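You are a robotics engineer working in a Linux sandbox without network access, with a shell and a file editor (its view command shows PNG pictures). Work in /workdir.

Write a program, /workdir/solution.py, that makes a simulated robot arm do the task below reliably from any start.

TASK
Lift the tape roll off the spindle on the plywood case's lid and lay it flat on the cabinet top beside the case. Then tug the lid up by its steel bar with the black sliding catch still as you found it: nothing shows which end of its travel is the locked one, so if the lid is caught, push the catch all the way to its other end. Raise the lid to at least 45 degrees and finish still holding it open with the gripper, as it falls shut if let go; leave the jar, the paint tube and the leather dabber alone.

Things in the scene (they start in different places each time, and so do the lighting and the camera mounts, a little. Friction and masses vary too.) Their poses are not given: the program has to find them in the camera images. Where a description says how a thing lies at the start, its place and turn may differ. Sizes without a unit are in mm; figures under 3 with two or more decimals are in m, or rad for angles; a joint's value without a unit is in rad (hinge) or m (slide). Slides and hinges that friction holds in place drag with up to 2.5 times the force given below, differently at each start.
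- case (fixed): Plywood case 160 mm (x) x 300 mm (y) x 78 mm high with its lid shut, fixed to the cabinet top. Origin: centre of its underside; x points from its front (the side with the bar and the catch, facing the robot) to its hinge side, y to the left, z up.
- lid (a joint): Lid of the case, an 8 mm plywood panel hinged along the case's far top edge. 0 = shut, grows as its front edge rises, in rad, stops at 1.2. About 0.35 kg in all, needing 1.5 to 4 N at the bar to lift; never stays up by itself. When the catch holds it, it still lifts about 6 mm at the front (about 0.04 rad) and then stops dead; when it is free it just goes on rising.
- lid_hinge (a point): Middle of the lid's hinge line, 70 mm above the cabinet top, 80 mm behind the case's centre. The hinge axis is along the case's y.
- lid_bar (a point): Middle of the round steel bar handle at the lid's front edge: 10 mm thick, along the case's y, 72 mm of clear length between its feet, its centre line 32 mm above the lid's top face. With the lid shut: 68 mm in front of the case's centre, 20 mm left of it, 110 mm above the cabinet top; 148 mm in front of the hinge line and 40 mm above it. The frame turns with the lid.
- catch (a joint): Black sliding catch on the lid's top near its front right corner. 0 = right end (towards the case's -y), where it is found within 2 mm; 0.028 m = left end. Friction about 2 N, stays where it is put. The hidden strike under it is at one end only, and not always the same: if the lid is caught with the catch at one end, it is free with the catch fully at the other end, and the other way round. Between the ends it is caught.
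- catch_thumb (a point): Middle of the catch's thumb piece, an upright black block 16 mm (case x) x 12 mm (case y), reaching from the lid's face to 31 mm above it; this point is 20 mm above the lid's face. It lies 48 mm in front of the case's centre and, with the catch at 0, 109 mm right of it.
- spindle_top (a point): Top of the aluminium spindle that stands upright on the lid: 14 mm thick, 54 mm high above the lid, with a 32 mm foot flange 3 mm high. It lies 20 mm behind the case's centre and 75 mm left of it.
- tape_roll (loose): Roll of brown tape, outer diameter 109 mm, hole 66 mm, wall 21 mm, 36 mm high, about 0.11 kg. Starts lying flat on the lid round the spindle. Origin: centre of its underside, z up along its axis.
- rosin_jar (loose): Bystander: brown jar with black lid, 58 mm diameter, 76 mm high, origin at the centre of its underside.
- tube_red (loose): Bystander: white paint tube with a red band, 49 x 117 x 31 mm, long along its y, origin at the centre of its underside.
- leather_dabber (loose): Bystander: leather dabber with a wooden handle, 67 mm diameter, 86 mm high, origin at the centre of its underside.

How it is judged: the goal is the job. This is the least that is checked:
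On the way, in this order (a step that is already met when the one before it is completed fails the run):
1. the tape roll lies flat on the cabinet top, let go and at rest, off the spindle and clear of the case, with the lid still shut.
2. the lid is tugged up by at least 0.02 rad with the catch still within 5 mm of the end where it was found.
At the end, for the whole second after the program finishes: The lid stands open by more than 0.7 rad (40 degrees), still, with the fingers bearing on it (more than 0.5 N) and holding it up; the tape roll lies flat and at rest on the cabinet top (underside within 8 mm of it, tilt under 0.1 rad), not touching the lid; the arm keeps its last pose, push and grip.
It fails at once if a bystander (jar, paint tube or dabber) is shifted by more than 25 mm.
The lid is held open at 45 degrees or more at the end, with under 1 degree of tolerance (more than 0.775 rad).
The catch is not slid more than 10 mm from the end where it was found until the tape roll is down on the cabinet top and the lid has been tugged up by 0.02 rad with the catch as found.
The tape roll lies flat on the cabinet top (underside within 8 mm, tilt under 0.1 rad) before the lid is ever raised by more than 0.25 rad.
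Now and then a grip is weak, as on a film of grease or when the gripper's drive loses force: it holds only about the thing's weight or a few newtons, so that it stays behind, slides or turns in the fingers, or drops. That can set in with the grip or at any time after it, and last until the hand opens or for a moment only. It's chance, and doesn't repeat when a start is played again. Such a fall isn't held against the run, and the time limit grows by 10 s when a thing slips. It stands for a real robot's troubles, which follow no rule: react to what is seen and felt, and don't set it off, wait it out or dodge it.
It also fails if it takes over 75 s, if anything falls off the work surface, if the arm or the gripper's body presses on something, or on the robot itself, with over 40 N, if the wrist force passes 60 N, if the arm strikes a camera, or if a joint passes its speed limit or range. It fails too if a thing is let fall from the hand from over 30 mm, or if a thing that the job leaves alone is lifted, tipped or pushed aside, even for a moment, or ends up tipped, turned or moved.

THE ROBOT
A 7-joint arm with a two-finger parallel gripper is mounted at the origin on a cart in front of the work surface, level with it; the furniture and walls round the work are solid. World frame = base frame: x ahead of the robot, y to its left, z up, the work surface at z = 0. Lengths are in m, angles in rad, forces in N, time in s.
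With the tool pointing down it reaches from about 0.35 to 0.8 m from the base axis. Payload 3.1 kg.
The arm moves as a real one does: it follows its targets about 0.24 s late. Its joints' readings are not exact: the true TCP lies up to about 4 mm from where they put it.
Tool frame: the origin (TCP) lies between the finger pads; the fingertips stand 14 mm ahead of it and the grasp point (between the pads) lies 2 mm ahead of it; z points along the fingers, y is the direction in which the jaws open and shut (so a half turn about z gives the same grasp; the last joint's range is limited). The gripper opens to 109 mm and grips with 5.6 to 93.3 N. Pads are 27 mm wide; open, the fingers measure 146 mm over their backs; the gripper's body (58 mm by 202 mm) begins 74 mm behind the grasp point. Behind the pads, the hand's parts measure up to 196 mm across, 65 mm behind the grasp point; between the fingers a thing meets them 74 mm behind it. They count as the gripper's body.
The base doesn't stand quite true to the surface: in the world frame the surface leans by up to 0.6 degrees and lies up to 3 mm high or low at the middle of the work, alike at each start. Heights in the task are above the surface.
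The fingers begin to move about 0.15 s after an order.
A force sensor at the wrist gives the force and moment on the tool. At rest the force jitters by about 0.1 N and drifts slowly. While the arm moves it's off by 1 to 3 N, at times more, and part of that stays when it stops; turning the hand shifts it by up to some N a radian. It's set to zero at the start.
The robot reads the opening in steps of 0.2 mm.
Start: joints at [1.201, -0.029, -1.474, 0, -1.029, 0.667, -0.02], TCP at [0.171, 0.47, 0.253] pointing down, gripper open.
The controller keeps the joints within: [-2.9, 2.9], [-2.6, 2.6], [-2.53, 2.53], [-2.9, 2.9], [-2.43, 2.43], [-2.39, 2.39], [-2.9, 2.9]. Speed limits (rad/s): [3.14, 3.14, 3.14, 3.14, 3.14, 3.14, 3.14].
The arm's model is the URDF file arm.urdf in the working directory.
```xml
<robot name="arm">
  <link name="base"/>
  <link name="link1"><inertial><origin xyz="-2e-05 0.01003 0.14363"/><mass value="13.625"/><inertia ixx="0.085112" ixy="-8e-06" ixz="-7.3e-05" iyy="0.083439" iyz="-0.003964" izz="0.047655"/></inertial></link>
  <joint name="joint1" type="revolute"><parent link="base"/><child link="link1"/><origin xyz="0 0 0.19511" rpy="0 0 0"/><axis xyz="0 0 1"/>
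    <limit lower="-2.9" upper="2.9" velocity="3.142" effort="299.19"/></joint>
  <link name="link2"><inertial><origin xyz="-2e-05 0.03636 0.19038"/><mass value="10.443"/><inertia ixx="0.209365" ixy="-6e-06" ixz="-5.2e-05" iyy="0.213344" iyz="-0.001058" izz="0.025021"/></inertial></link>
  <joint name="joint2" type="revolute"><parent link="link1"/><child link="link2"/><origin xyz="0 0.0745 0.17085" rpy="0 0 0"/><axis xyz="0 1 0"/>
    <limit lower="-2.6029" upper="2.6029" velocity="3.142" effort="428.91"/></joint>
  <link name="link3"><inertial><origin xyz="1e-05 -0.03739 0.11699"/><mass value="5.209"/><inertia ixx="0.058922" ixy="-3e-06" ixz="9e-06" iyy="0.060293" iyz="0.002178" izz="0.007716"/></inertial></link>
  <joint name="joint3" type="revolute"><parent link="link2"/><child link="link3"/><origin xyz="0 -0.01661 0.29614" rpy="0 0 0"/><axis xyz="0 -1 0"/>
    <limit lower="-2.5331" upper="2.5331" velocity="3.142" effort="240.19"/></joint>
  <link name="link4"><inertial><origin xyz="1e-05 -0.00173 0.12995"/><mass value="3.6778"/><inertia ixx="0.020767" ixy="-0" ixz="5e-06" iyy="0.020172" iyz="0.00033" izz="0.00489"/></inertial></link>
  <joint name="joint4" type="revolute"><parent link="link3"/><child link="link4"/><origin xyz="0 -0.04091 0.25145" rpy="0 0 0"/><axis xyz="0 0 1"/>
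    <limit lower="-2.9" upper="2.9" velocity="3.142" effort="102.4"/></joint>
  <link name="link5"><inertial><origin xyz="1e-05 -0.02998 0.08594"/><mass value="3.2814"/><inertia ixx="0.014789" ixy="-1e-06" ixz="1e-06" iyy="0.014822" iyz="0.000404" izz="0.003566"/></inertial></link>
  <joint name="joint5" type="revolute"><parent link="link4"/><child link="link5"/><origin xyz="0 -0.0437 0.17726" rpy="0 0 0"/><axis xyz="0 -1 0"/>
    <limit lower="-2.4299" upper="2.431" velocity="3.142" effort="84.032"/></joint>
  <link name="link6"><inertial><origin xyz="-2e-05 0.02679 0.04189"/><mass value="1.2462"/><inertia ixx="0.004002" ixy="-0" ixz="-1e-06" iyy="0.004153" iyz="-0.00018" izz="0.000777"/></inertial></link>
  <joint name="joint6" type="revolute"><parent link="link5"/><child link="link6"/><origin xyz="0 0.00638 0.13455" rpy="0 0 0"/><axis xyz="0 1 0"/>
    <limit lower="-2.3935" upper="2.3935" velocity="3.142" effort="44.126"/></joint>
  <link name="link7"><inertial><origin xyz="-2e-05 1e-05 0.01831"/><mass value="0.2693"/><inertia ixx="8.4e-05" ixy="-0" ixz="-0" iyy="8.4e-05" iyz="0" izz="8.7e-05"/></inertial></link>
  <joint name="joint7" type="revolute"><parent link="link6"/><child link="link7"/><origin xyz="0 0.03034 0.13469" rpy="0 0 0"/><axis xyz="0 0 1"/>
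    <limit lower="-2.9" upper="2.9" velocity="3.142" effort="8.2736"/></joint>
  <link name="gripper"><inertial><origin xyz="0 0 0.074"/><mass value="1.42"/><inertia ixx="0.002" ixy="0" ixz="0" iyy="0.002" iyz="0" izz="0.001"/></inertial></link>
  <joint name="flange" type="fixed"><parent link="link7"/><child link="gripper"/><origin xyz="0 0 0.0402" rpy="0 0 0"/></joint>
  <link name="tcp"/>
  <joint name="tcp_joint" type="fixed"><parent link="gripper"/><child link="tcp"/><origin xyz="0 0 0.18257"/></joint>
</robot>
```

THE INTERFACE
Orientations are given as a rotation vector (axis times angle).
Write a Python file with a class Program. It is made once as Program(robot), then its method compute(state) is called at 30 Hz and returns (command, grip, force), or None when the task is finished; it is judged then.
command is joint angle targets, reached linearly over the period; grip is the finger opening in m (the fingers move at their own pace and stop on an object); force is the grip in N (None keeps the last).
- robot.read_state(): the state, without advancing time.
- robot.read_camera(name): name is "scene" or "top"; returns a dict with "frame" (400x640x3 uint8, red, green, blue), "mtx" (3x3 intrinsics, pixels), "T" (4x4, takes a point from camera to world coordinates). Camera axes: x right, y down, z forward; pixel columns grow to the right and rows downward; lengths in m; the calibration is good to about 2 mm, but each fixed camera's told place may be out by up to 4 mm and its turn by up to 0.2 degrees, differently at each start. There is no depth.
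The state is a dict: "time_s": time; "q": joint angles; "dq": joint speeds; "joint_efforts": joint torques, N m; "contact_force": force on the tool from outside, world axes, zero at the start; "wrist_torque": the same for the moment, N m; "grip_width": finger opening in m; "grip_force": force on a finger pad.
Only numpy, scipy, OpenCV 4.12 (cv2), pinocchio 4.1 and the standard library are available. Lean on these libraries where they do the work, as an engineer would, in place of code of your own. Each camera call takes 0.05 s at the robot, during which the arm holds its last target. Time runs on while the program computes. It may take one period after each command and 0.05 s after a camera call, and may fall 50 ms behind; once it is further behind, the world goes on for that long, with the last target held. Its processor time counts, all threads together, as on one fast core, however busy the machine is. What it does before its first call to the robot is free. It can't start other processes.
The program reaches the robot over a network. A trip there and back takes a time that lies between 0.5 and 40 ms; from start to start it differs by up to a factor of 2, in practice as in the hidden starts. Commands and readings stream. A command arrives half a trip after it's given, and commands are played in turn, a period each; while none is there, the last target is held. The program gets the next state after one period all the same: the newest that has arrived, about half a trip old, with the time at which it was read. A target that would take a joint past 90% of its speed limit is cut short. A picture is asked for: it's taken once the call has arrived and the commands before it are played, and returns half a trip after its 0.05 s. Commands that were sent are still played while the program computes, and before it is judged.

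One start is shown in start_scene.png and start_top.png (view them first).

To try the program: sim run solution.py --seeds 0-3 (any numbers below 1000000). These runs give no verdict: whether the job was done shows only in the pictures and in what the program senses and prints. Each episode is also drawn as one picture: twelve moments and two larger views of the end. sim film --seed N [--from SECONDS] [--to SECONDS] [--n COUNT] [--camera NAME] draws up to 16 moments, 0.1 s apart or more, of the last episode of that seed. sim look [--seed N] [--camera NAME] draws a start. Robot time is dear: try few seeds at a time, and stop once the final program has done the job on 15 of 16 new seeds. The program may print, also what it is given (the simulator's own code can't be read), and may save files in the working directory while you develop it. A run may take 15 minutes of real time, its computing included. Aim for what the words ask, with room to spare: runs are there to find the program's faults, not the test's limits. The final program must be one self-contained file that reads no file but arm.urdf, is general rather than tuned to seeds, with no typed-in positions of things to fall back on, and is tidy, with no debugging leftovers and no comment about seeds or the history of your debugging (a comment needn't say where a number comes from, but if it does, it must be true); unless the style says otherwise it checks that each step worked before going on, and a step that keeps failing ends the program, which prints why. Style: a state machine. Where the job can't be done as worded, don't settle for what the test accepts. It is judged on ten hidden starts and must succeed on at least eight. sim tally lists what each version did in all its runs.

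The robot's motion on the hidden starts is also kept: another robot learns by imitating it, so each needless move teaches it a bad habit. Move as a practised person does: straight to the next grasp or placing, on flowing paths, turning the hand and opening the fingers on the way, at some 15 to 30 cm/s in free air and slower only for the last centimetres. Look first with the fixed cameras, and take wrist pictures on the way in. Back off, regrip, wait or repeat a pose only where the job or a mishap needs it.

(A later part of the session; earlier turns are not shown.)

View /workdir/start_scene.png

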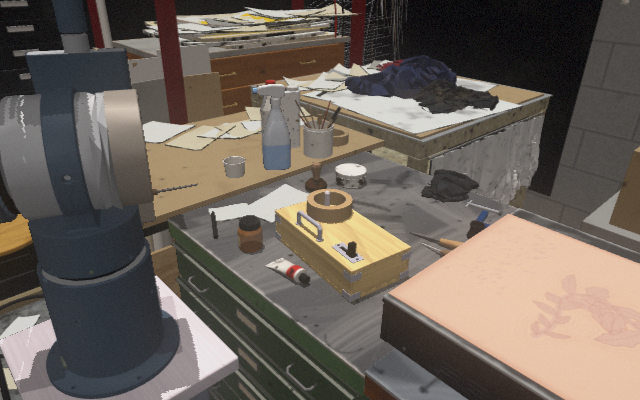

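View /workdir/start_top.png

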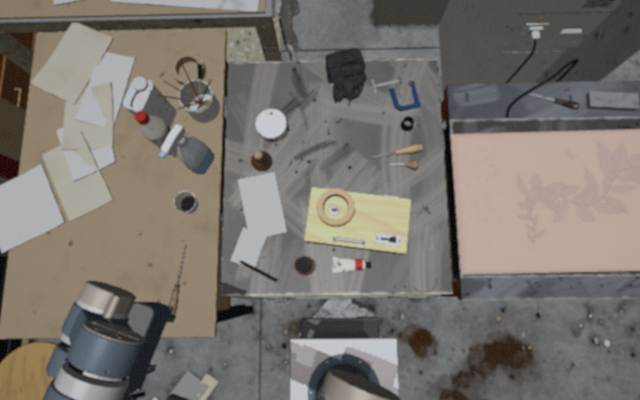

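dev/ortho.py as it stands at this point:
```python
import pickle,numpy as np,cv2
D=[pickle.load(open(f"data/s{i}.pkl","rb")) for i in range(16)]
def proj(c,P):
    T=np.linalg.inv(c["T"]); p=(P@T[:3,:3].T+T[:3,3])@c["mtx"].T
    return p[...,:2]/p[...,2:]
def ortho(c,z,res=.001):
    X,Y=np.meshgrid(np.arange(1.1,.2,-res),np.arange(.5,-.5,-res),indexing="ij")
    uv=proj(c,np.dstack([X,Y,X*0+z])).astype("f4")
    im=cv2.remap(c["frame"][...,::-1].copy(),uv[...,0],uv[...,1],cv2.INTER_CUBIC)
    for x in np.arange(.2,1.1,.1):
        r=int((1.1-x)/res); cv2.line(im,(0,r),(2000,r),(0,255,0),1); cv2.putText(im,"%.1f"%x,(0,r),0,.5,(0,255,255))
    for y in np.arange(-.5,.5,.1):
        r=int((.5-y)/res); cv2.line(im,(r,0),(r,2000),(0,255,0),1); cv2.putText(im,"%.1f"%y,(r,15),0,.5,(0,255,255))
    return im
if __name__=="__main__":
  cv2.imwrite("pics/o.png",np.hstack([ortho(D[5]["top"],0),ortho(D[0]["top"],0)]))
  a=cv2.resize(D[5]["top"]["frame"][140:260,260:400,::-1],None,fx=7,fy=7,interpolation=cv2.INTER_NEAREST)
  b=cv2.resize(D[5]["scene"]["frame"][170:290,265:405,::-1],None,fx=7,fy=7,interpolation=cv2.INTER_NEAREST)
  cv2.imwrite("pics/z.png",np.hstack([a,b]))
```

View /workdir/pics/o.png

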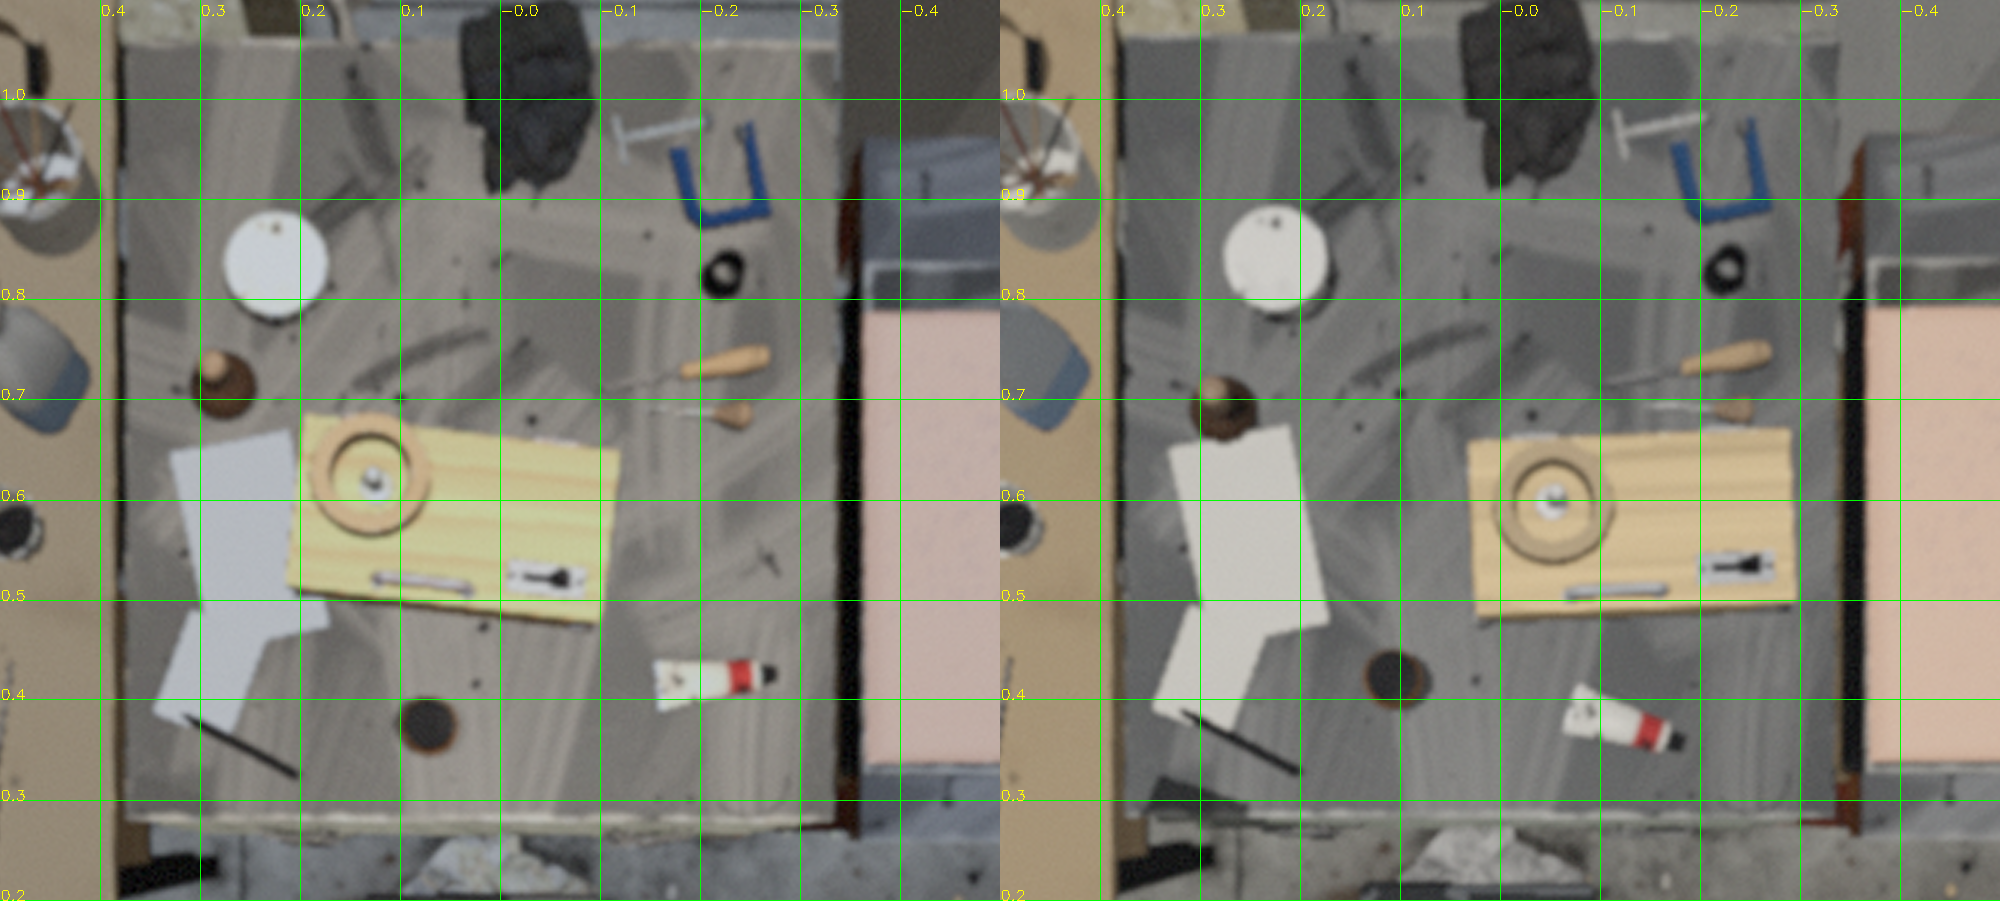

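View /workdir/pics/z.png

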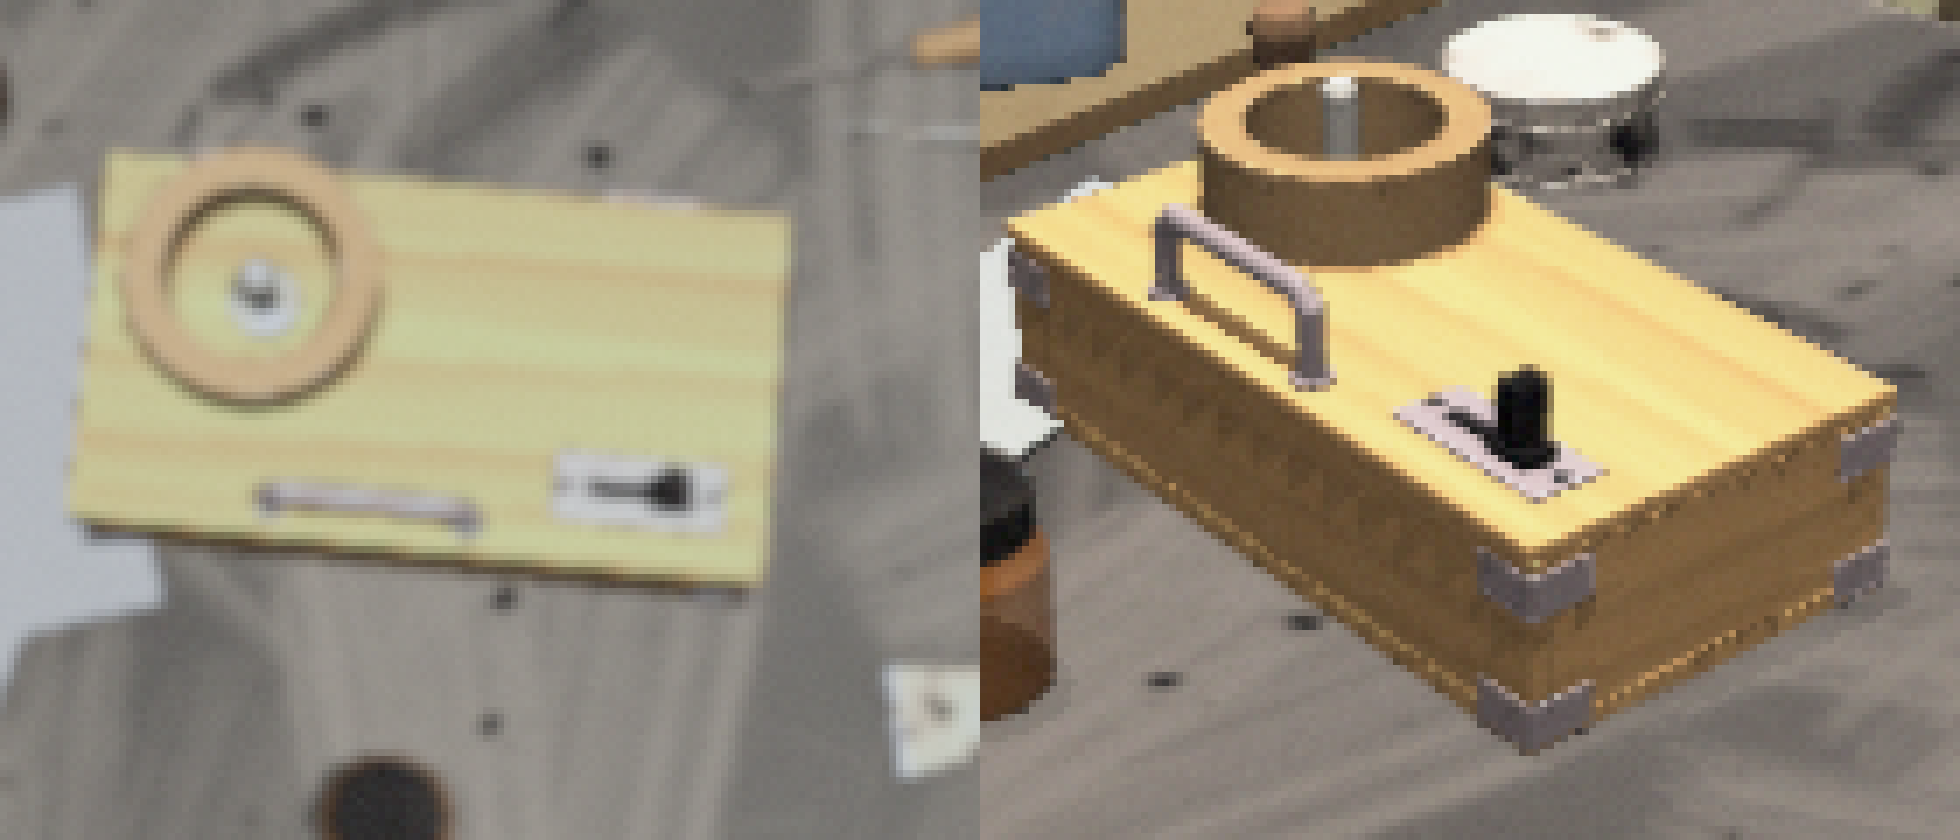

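```bash
cd /workdir; cat > dev/probe.py <<'E'
import numpy as np, pickle, pinocchio as pin
from scipy.spatial.transform import Rotation as Rot
class Program:
    def __init__(s, robot):
        s.m=pin.buildModelFromUrdf("/workdir/arm.urdf"); s.d=s.m.createData(); s.f=s.m.getFrameId("tcp")
        s.r=robot; s.q=robot.read_state()["q"].copy(); s.q0=s.q.copy(); s.g=.109; s.log=[]; s.pics=[]; s.gen=s.run()
    def fk(s,q):
        pin.framesForwardKinematics(s.m,s.d,q); return s.d.oMf[s.f].copy()
    def ik(s,p,yaw):
        R=Rot.from_euler("z",yaw).as_matrix()@np.diag([-1,1,-1.]); q=s.q.copy()
        for i in range(200):
            M=s.fk(q); e=np.r_[p-M.translation,pin.log3(R@M.rotation.T)]
            J=pin.computeFrameJacobian(s.m,s.d,q,s.f,pin.LOCAL_WORLD_ALIGNED)
            q+=.1*np.linalg.pinv(J)@e
        return q
    def go(s,p,yaw,T):
        a=s.q.copy(); b=s.ik(np.array(p),yaw); n=int(T*30); print(b.round(2))
        for i in range(1,n+1):
            u=i/n; s.q=a+(b-a)*(10*u**3-15*u**4+6*u**5); yield
        for i in range(24): yield
    def pic(s): s.pics.append((s.st,{n:s.r.read_camera(n) for n in("top","scene")}))
    def run(s):
        for i in range(15): yield
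        s.pic()
        yield from s.go([.5,.05,.25],0.3,2); s.pic()
        s.g=.045
        yield from s.go([.56,.0,.18],1.4,1.5); s.pic()
        yield from s.go([.35,-.25,.42],0,2)
        yield from s.go([.08,-.45,.44],-2.35,2.5); s.pic()
        s.g=.109
        for i in range(35): yield
        s.pic()
        s.g=0
        for i in range(45): yield
        s.pic()
        yield from s.go([.08,-.45,.44],-.8,1.3); s.pic()
    def compute(s,st):
        s.st=st
        try: next(s.gen)
        except StopIteration:
            pickle.dump((s.log,s.pics),open("/workdir/data/probe.pkl","wb")); return None
        s.log.append((st,s.q.copy(),s.g)); return s.q,s.g,20
E
sim run dev/probe.py --seeds 5
cat > dev/pv.py <<'E'
import pickle,cv2,numpy as np
np.set_printoptions(precision=4,suppress=True,linewidth=200)
L,P=pickle.load(open("data/probe.pkl","rb"))
t=[P[i][1][n]["frame"][...,::-1] for i,n in[(1,"top"),(1,"scene"),(2,"top"),(2,"scene"),(3,"scene"),(4,"scene"),(5,"scene"),(6,"scene"),(6,"top")]]
cv2.imwrite("pics/p.png",np.vstack([np.hstack(t[i*3:i*3+3]) for i in range(3)]))
for st,q,g in L[::6]: print("%.2f"%st["time_s"],(q-st["q"]),g,"%.4f %.1f"%(st["grip_width"],st["grip_force"]),st["contact_force"].round(1))
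E
python dev/pv.py
```

View /workdir/pics/p.png

```text
seed 5: ran (19.0 s, 0.09 s of it while the program computed)
  peaks (forces smoothed over 0.04 s; joint_speed as a share of its limit): {'wrist_N': 1.47, 'joint_speed': 0.65}
  printed:
    [ 0.08 -0.02 -1.47 -0.   -1.02  0.67 -0.22]
    [-0.02  0.18 -1.42 -0.   -0.91  0.63 -1.42]
    [-0.64 -0.18 -1.26  0.   -1.16  0.9  -0.64]
    [-1.42 -0.09 -1.14 -0.   -1.12  0.97  0.93]
    [-1.42 -0.09 -1.14  0.   -1.12  0.97 -0.62]
seed 5 drawn, picture: /workdir/pics/film_17_5.png
1 run
0.00 [0. 0. 0. 0. 0. 0. 0.] 0.109 0.1093 0.0 [0. 0. 0.]
0.18 [-0.     -0.0003  0.0009 -0.      0.0001 -0.0001 -0.    ] 0.109 0.1093 0.0 [ 0.2 -0.3  0.1]
0.38 [-0.     -0.0008  0.0015 -0.      0.     -0.     -0.    ] 0.109 0.1091 0.0 [-0.  -0.2  0. ]
0.83 [-0.003  -0.0008  0.0006 -0.      0.0001 -0.     -0.0005] 0.109 0.1091 0.0 [ 0.  -0.2 -0.4]
1.03 [-0.039  -0.0003  0.0006 -0.0003  0.0003 -0.0001 -0.0071] 0.109 0.1091 0.0 [-1.   0.1 -0.1]
1.23 [-0.1132  0.      0.0014 -0.0005  0.001  -0.0002 -0.0199] 0.109 0.1091 0.0 [-2.6  0.5 -0.1]
1.43 [-0.1988  0.      0.0024 -0.0008  0.0019 -0.0003 -0.0351] 0.109 0.1091 0.0 [-0.9  0.1 -0.5]
1.63 [-0.2683 -0.      0.0032 -0.001   0.0027 -0.0003 -0.0476] 0.109 0.1091 0.0 [-0.5  3.1 -1.4]
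1.83 [-0.3002 -0.      0.0036 -0.0011  0.0027 -0.0004 -0.0535] 0.109 0.1091 0.0 [ 1.2  0.9 -0.5]
2.03 [-0.2858 -0.      0.0034 -0.0011  0.0025 -0.0005 -0.0513] 0.109 0.1091 0.0 [4.2 0.1 1.7]
2.23 [-0.2287  0.      0.0027 -0.0006  0.0023 -0.0004 -0.0415] 0.109 0.1091 0.0 [ 2.4 -0.5 -0.5]
2.43 [-0.1445  0.0001  0.0017 -0.0002  0.002  -0.0006 -0.0268] 0.109 0.1091 0.0 [ 0.1 -3.5 -0.8]
2.63 [-0.0606  0.0002  0.0008 -0.      0.0018 -0.0007 -0.012 ] 0.109 0.1091 0.0 [ 1.  -0.5  0.6]
2.83 [-0.0144  0.0002  0.0002 -0.0002  0.001  -0.0005 -0.0033] 0.109 0.1091 0.0 [ 1.5 -1.4 -0.3]
3.03 [-0.0045  0.0002  0.0001 -0.0004  0.0004 -0.0002 -0.0007] 0.109 0.1091 0.0 [ 1.7 -0.7 -0.4]
3.23 [-0.002   0.0002  0.     -0.0004  0.0001 -0.0001 -0.0001] 0.109 0.1091 0.0 [ 1.4 -0.6 -0.1]
3.43 [-0.0007  0.0002  0.     -0.0001  0.0001 -0.     -0.    ] 0.109 0.1091 0.0 [ 0.9 -0.6 -0.6]
3.80 [-0.0006  0.0014  0.0003 -0.0001  0.0007 -0.0002 -0.0073] 0.045 0.1091 0.0 [ 1.1 -0.6 -0.6]
4.00 [-0.0072  0.0151  0.0037 -0.0001  0.0083 -0.0025 -0.0859] 0.045 0.0934 0.0 [ 1.2 -0.4 -0.4]
4.20 [-0.0193  0.0396  0.0097  0.0001  0.0222 -0.0066 -0.2324] 0.045 0.0538 0.0 [ 0.5 -0.5  0.2]
4.40 [-0.0303  0.0614  0.0153  0.0001  0.0348 -0.0102 -0.3655] 0.045 0.0451 0.0 [ 1.8 -0.   0.3]
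4.60 [-0.0342  0.0688  0.0175  0.0001  0.0394 -0.0115 -0.4155] 0.045 0.0451 0.0 [ 1.6  0.4 -0.5]
4.80 [-0.029   0.0577  0.0152  0.0001  0.0337 -0.0098 -0.3572] 0.045 0.0451 0.0 [-0.7 -0.  -1.9]
5.00 [-0.0172  0.0335  0.0094  0.0001  0.0203 -0.0058 -0.218 ] 0.045 0.0451 0.0 [-0.9  0.2 -1.6]
5.20 [-0.0056  0.0098  0.0036  0.0002  0.0071 -0.0019 -0.0785] 0.045 0.0451 0.0 [ 0.6 -0.6 -0.4]
5.40 [-0.001   0.0007  0.001   0.0001  0.0016 -0.0004 -0.0186] 0.045 0.0451 0.0 [ 0.2 -0.3 -1.1]
5.60 [-0.0004  0.0004 -0.      0.0001  0.0003 -0.0001 -0.0038] 0.045 0.0451 0.0 [ 0.4 -0.7 -0.7]
5.80 [-0.0002  0.0004 -0.      0.0001  0.0001 -0.0001 -0.0007] 0.045 0.0451 0.0 [ 0.1 -0.9 -0.4]
6.00 [-0.0001  0.      0.      0.0001  0.     -0.0001 -0.0001] 0.045 0.0451 0.0 [ 0.  -0.8 -0.5]
6.37 [-0.0082 -0.0047  0.0022  0.0001 -0.0033  0.0035  0.0102] 0.045 0.0451 0.0 [ 0.1 -0.5 -0.5]
6.57 [-0.0403 -0.0248  0.0111 -0.0001 -0.0177  0.0192  0.0491] 0.045 0.0451 0.0 [ 0.8 -0.3 -1.1]
6.77 [-0.0871 -0.0504  0.0234 -0.0002 -0.0354  0.0379  0.1063] 0.045 0.0451 0.0 [-1.4 -0.5 -1.5]
6.97 [-0.1317 -0.0748  0.035  -0.0002 -0.0534  0.0571  0.1621] 0.045 0.0451 0.0 [ 0.8  0.6 -2.5]
7.17 [-0.1608 -0.091   0.0427 -0.     -0.0654  0.0699  0.1989] 0.045 0.0451 0.0 [-1.1  0.9  0.3]
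7.37 [-0.1657 -0.093   0.0437  0.0002 -0.0677  0.0724  0.2063] 0.045 0.0451 0.0 [ 2.  -0.1  0.6]
7.57 [-0.1451 -0.0803  0.0378  0.0003 -0.0596  0.0639  0.1822] 0.045 0.0451 0.0 [ 0.7 -1.5  0. ]
7.77 [-0.1043 -0.056   0.0264  0.0005 -0.0431  0.0464  0.133 ] 0.045 0.0451 0.0 [ 2.  -0.2  0.1]
7.97 [-0.0552 -0.0272  0.013   0.0005 -0.0232  0.0253  0.0729] 0.045 0.0451 0.0 [ 1.8 -0.3  0.4]
8.17 [-0.0173 -0.0061  0.003   0.0005 -0.0077  0.0086  0.0248] 0.045 0.0451 0.0 [ 0.7 -1.3  0.6]
8.37 [-0.0045 -0.002   0.0013  0.0003 -0.0017  0.0022  0.0057] 0.045 0.0451 0.0 [ 1.8 -0.8 -0.3]
8.57 [-0.0017 -0.001   0.0005  0.0003 -0.0004  0.0006  0.0011] 0.045 0.0451 0.0 [ 2.  -0.4 -0.4]
8.77 [-0.0007 -0.0004  0.0001  0.0003 -0.0001  0.0001  0.0002] 0.045 0.0451 0.0 [ 1.9 -0.5 -0.2]
8.97 [-0.0002 -0.0001  0.0001  0.0003 -0.      0.      0.0001] 0.045 0.0451 0.0 [ 1.6 -0.7 -0.2]
9.17 [-0.0054  0.0006  0.0008  0.0002  0.0003  0.0005  0.0109] 0.045 0.0451 0.0 [ 1.6 -0.6 -0. ]
9.37 [-0.0275  0.0035  0.0041  0.0002  0.0017  0.0023  0.055 ] 0.045 0.0451 0.0 [ 1.7 -0.2  0.1]
9.57 [-0.0629  0.0091  0.0091 -0.0001  0.0045  0.0053  0.1265] 0.045 0.0451 0.0 [ 1.9 -0.6  0.1]
9.77 [-0.1024  0.0131  0.0153 -0.0002  0.007   0.0088  0.2069] 0.045 0.0451 0.0 [ 3.  -2.1  0.6]
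9.97 [-0.1373  0.0171  0.0204 -0.0001  0.0089  0.0119  0.278 ] 0.045 0.0451 0.0 [ 1.3 -0.4 -0.4]
10.17 [-0.1606  0.0197  0.024  -0.0001  0.0101  0.0139  0.3261] 0.045 0.0451 0.0 [ 1.5 -1.1  1. ]
10.37 [-0.1682  0.0205  0.0251 -0.      0.0105  0.0147  0.3429] 0.045 0.0451 0.0 [ 0.3 -2.2  0.6]
10.57 [-0.159   0.0192  0.0238  0.      0.0101  0.014   0.3255] 0.045 0.0451 0.0 [ 0.8 -2.5  0. ]
10.77 [-0.1344  0.0162  0.0201  0.0001  0.0088  0.0119  0.2767] 0.045 0.0451 0.0 [ 3.2 -1.6 -1.5]
10.97 [-0.0985  0.0119  0.0148  0.0002  0.0069  0.0088  0.2049] 0.045 0.0451 0.0 [ 0.6 -2.1  1.1]
11.17 [-0.0583  0.0072  0.0088  0.0002  0.0048  0.0053  0.1237] 0.045 0.0451 0.0 [ 0.8 -2.6 -0.9]
11.37 [-0.0234  0.0031  0.0036  0.0002  0.0029  0.0022  0.0526] 0.045 0.0451 0.0 [-0.2 -2.6 -0.8]
11.57 [-0.0058  0.0009  0.0009  0.0001  0.0011  0.0006  0.014 ] 0.045 0.0451 0.0 [ 0.5 -2.8 -0.4]
11.77 [-0.0018  0.0003  0.0002  0.      0.0004  0.0001  0.0029] 0.045 0.0451 0.0 [-0.  -2.8 -0.3]
11.97 [-0.0008  0.0001  0.0001  0.      0.0001  0.      0.0005] 0.045 0.0451 0.0 [ 0.1 -2.8 -0.2]
12.17 [-0.0003  0.      0.      0.      0.0001  0.      0.0001] 0.045 0.0451 0.0 [ 0.3 -2.8 -0.3]
12.53 [-0.  0.  0.  0.  0.  0. -0.] 0.109 0.0451 0.0 [ 0.3 -2.8 -0.4]
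12.72 [-0.  0.  0.  0.  0. -0. -0.] 0.109 0.0605 0.0 [ 0.3 -2.8 -0.3]
12.93 [-0.  0.  0.  0.  0. -0. -0.] 0.109 0.1001 0.0 [ 0.3 -2.8 -0.2]
13.12 [ 0.  0.  0.  0. -0. -0. -0.] 0.109 0.1088 0.0 [ 0.2 -2.8 -0.3]
13.32 [-0. -0.  0.  0. -0.  0. -0.] 0.109 0.1091 0.0 [ 0.3 -2.9 -0.4]
13.53 [-0. -0. -0.  0.  0. -0. -0.] 0.109 0.1091 0.0 [ 0.2 -2.8 -0.3]
13.88 [-0. -0. -0.  0.  0.  0. -0.] 0 0.1091 0.0 [ 0.2 -2.8 -0.4]
14.08 [ 0. -0. -0.  0. -0. -0. -0.] 0 0.0871 0.0 [ 0.2 -2.9 -0.4]
14.28 [ 0.  0.  0.  0.  0.  0. -0.] 0 0.0471 0.0 [ 0.3 -2.9 -0.4]
14.48 [ 0.  0. -0.  0.  0. -0. -0.] 0 0.0070 0.0 [ 0.3 -2.9 -0.4]
14.68 [ 0.  0. -0.  0.  0. -0. -0.] 0 0.0005 0.0 [ 0.2 -2.9 -0.3]
14.88 [-0. -0.  0.  0. -0.  0. -0.] 0 0.0005 0.0 [ 0.2 -2.9 -0.4]
15.08 [ 0. -0. -0.  0.  0. -0.  0.] 0 0.0005 0.0 [ 0.2 -2.8 -0.4]
15.45 [ 0.     -0.      0.      0.      0.     -0.     -0.0019] 0 0.0005 0.0 [ 0.2 -2.9 -0.4]
15.65 [-0.    -0.    -0.     0.    -0.    -0.    -0.094] 0 0.0005 0.0 [ 0.3 -3.1 -0.3]
15.85 [ 0.      0.     -0.      0.      0.      0.     -0.3253] 0 0.0005 0.0 [ 1.  -3.3 -0.6]
16.05 [ 0.      0.     -0.      0.     -0.      0.     -0.5451] 0 0.0005 0.0 [ 0.5 -2.9 -0.5]
16.25 [ 0.     -0.     -0.      0.     -0.      0.     -0.6032] 0 0.0005 0.0 [ 1.  -3.7 -0.5]
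16.45 [-0.     -0.     -0.      0.     -0.     -0.     -0.4599] 0 0.0005 0.0 [ 2.7 -2.1 -0.4]
16.65 [ 0.     -0.     -0.      0.      0.     -0.     -0.2113] 0 0.0005 0.0 [ 0.9 -1.9  0.1]
16.85 [ 0.      0.      0.      0.     -0.      0.     -0.0567] 0 0.0005 0.0 [ 1.5 -1.9 -0.3]
17.05 [ 0.     -0.     -0.      0.      0.     -0.     -0.0122] 0 0.0005 0.0 [ 1.8 -1.8 -0.2]
17.25 [ 0.      0.     -0.      0.      0.      0.     -0.0024] 0 0.0005 0.0 [ 1.9 -1.7 -0.2]
17.45 [ 0.      0.      0.      0.     -0.     -0.     -0.0005] 0 0.0005 0.0 [ 1.7 -1.7 -0.4]
```

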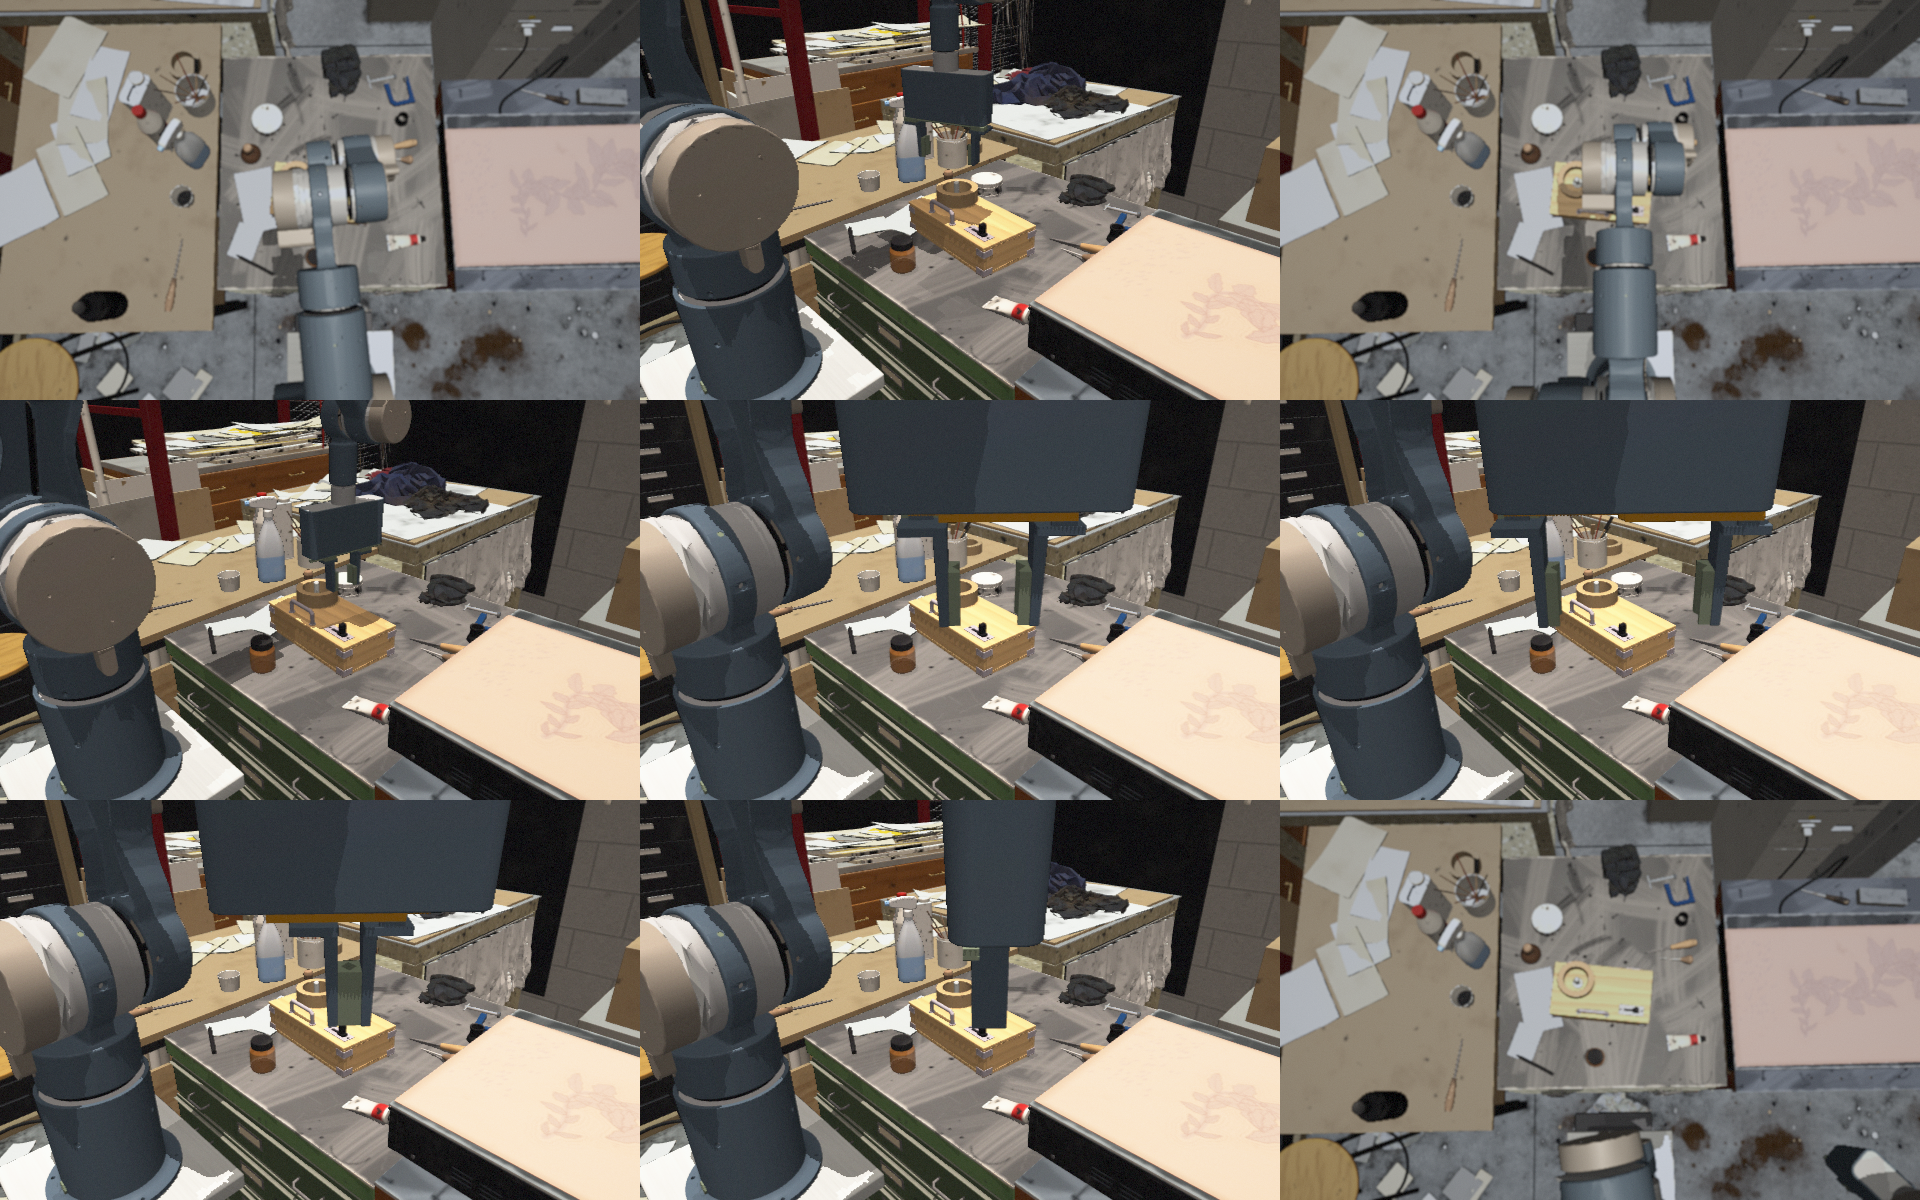

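```bash
cd /workdir; cat > dev/pv2.py <<'E'
import pickle,cv2,numpy as np,pinocchio as pin,sys
sys.path.insert(0,"dev")
from ortho import proj
L,P=pickle.load(open("data/probe.pkl","rb"))
m=pin.buildModelFromUrdf("arm.urdf");d=m.createData();f=m.getFrameId("tcp")
out=[]
for k,ax in((3,1),(5,1),(6,0)):
    st,c=P[k]; pin.framesForwardKinematics(m,d,st["q"]); M=d.oMf[f]
    c=c["scene"]; r=.0002
    Z,Y=np.meshgrid(np.arange(-.09,.04,r),np.arange(-.065,.065,r),indexing="ij")
    side=np.sign((M.rotation.T@(c["T"][:3,3]-M.translation))[1-ax])
    Pl=np.dstack([Y*0+side*.0135,Y,Z]) if ax else np.dstack([Y,Y*0+side*.013,Z])
    uv=proj(c,Pl@M.rotation.T+M.translation).astype("f4")
    im=cv2.remap(c["frame"][...,::-1].copy(),uv[...,0],uv[...,1],cv2.INTER_CUBIC)
    im=(255*(im/255)**.6).astype("u1")
    for i in range(0,650,50): cv2.line(im,(0,i),(650,i),(0,200,0)); cv2.line(im,(i+25,0),(i+25,650),(0,200,0))
    out.append(im)
cv2.imwrite("pics/p.png",np.hstack(out))
E
python dev/pv2.py
```

View /workdir/pics/p.png

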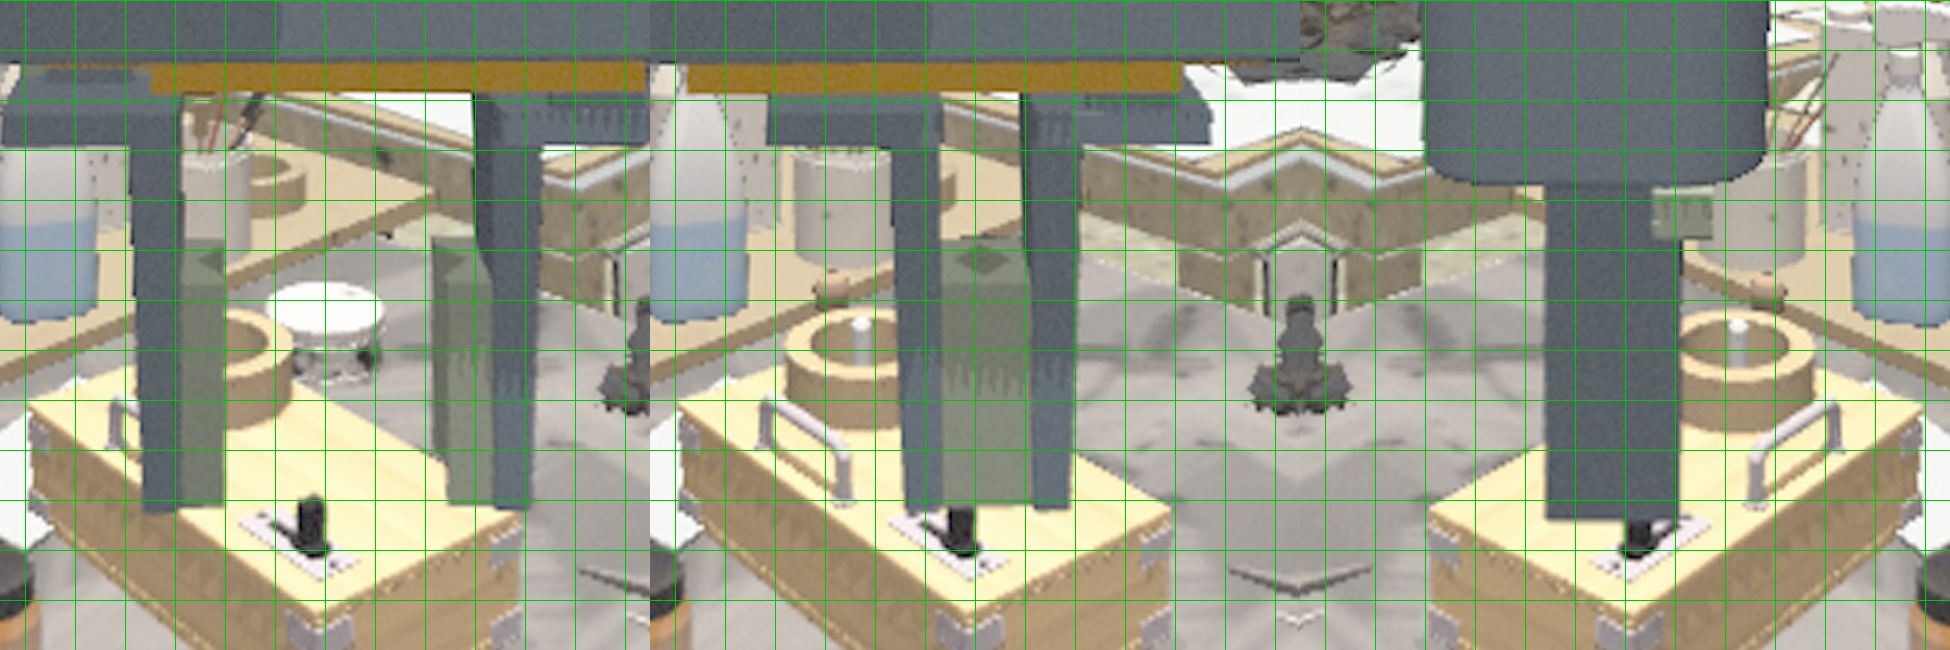

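```bash
cd /workdir; cat > dev/id.py <<'E'
import pickle,numpy as np
from scipy import signal,optimize
L,P=pickle.load(open("data/probe.pkl","rb"))
t=np.array([l[0]["time_s"] for l in L]); q=np.array([l[0]["q"] for l in L]); c=np.array([l[1] for l in L])
print(np.diff(t)[:25].round(3), L[0][0]["q"])
tt=np.arange(0,t[-1],.002)
for j in(0,1,2,6):
    def f(p):
        u=np.interp(tt-p[0],t,c[:,j])-c[0,j]
        b,a=signal.bilinear([1],[p[2]*.01,p[1],1],500); y=signal.lfilter(b,a,u)+c[0,j]
        return np.interp(t,tt,y)-q[:,j]
    r=optimize.least_squares(f,[.08,.15,.3]); print(j,r.x,np.abs(r.fun).max())
E
python dev/id.py
```

```bash
cd /workdir; cat > dev/col.py <<'E'
import sys;sys.path.insert(0,"dev")
from ortho import *
o=[];o2=[]
for d in D:
    c=d["top"];res=.003
    X,Y=np.meshgrid(np.arange(.95,.22,-res),np.arange(.45,-.42,-res),indexing="ij")
    uv=proj(c,np.dstack([X,Y,X*0])).astype("f4")
    im=cv2.GaussianBlur(cv2.remap(c["frame"].astype("f4"),uv[...,0],uv[...,1],cv2.INTER_LINEAR),(0,0),1)
    ref=np.median(im[20:-30,30:-30].reshape(-1,3),0); l=np.log((im+2)/(ref+2))
    print(ref)
    v=l.mean(2); ch=l[...,0]-l[...,2]
    f=lambda a:cv2.applyColorMap(np.clip(128+a*128,0,255).astype("u1"),cv2.COLORMAP_JET)
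    o.append(np.hstack([f(v),f(ch*2)]))
cv2.imwrite("pics/p.png",np.vstack([np.hstack(o[i*4:i*4+4]) for i in range(4)]))
E
python dev/col.py
```

View /workdir/pics/p.png

```text
[0.017 0.033 0.033 0.033 0.033 0.033 0.033 0.033 0.033 0.033 0.033 0.033
 0.033 0.033 0.033 0.283 0.033 0.033 0.033 0.033 0.033 0.033 0.033 0.033
 0.033] [ 1.20093056e+00 -2.19432760e-02 -1.48633163e+00  1.32178708e-03
 -1.03164570e+00  6.67133732e-01 -2.00081758e-02]
0 [1.71170003e-01 1.24949223e-01 1.28097527e-05] 0.001622266850124926
1 [2.06699423e-01 8.26091989e-02 1.62411458e-04] 0.002293870516182156
2 [0.18385942 0.10730219 0.00032785] 0.0017987421789802394
6 [0.09676285 0.20130098 0.97455995] 0.0013888187302967259
scipy/optimize/_lsq/trf.py:527: RuntimeWarning: overflow encountered in dot
  cost_new = 0.5 * np.dot(f_new, f_new)
```

```text
[118.1765  117.52401 115.43907]
[116.43685 113.38766 106.32147]
[118.77956  117.132484 113.75836 ]
[120.39377  119.550255 119.47464 ]
[137.00406 136.17195 132.93912]
[136.75641 132.7326  126.72923]
[121.23764 120.54918 120.9686 ]
[114.10448 113.54462 112.34848]
[140.77563 135.02966 126.08352]
[129.78125  128.61002  125.764496]
[128.16354  124.33017  119.685234]
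[111.56513 110.32918 108.54817]
[128.16275 128.47519 127.91387]
[120.63339 120.71773 118.93349]
[125.00975  122.01095  118.658615]
[142.66882 140.96533 136.89575]
```

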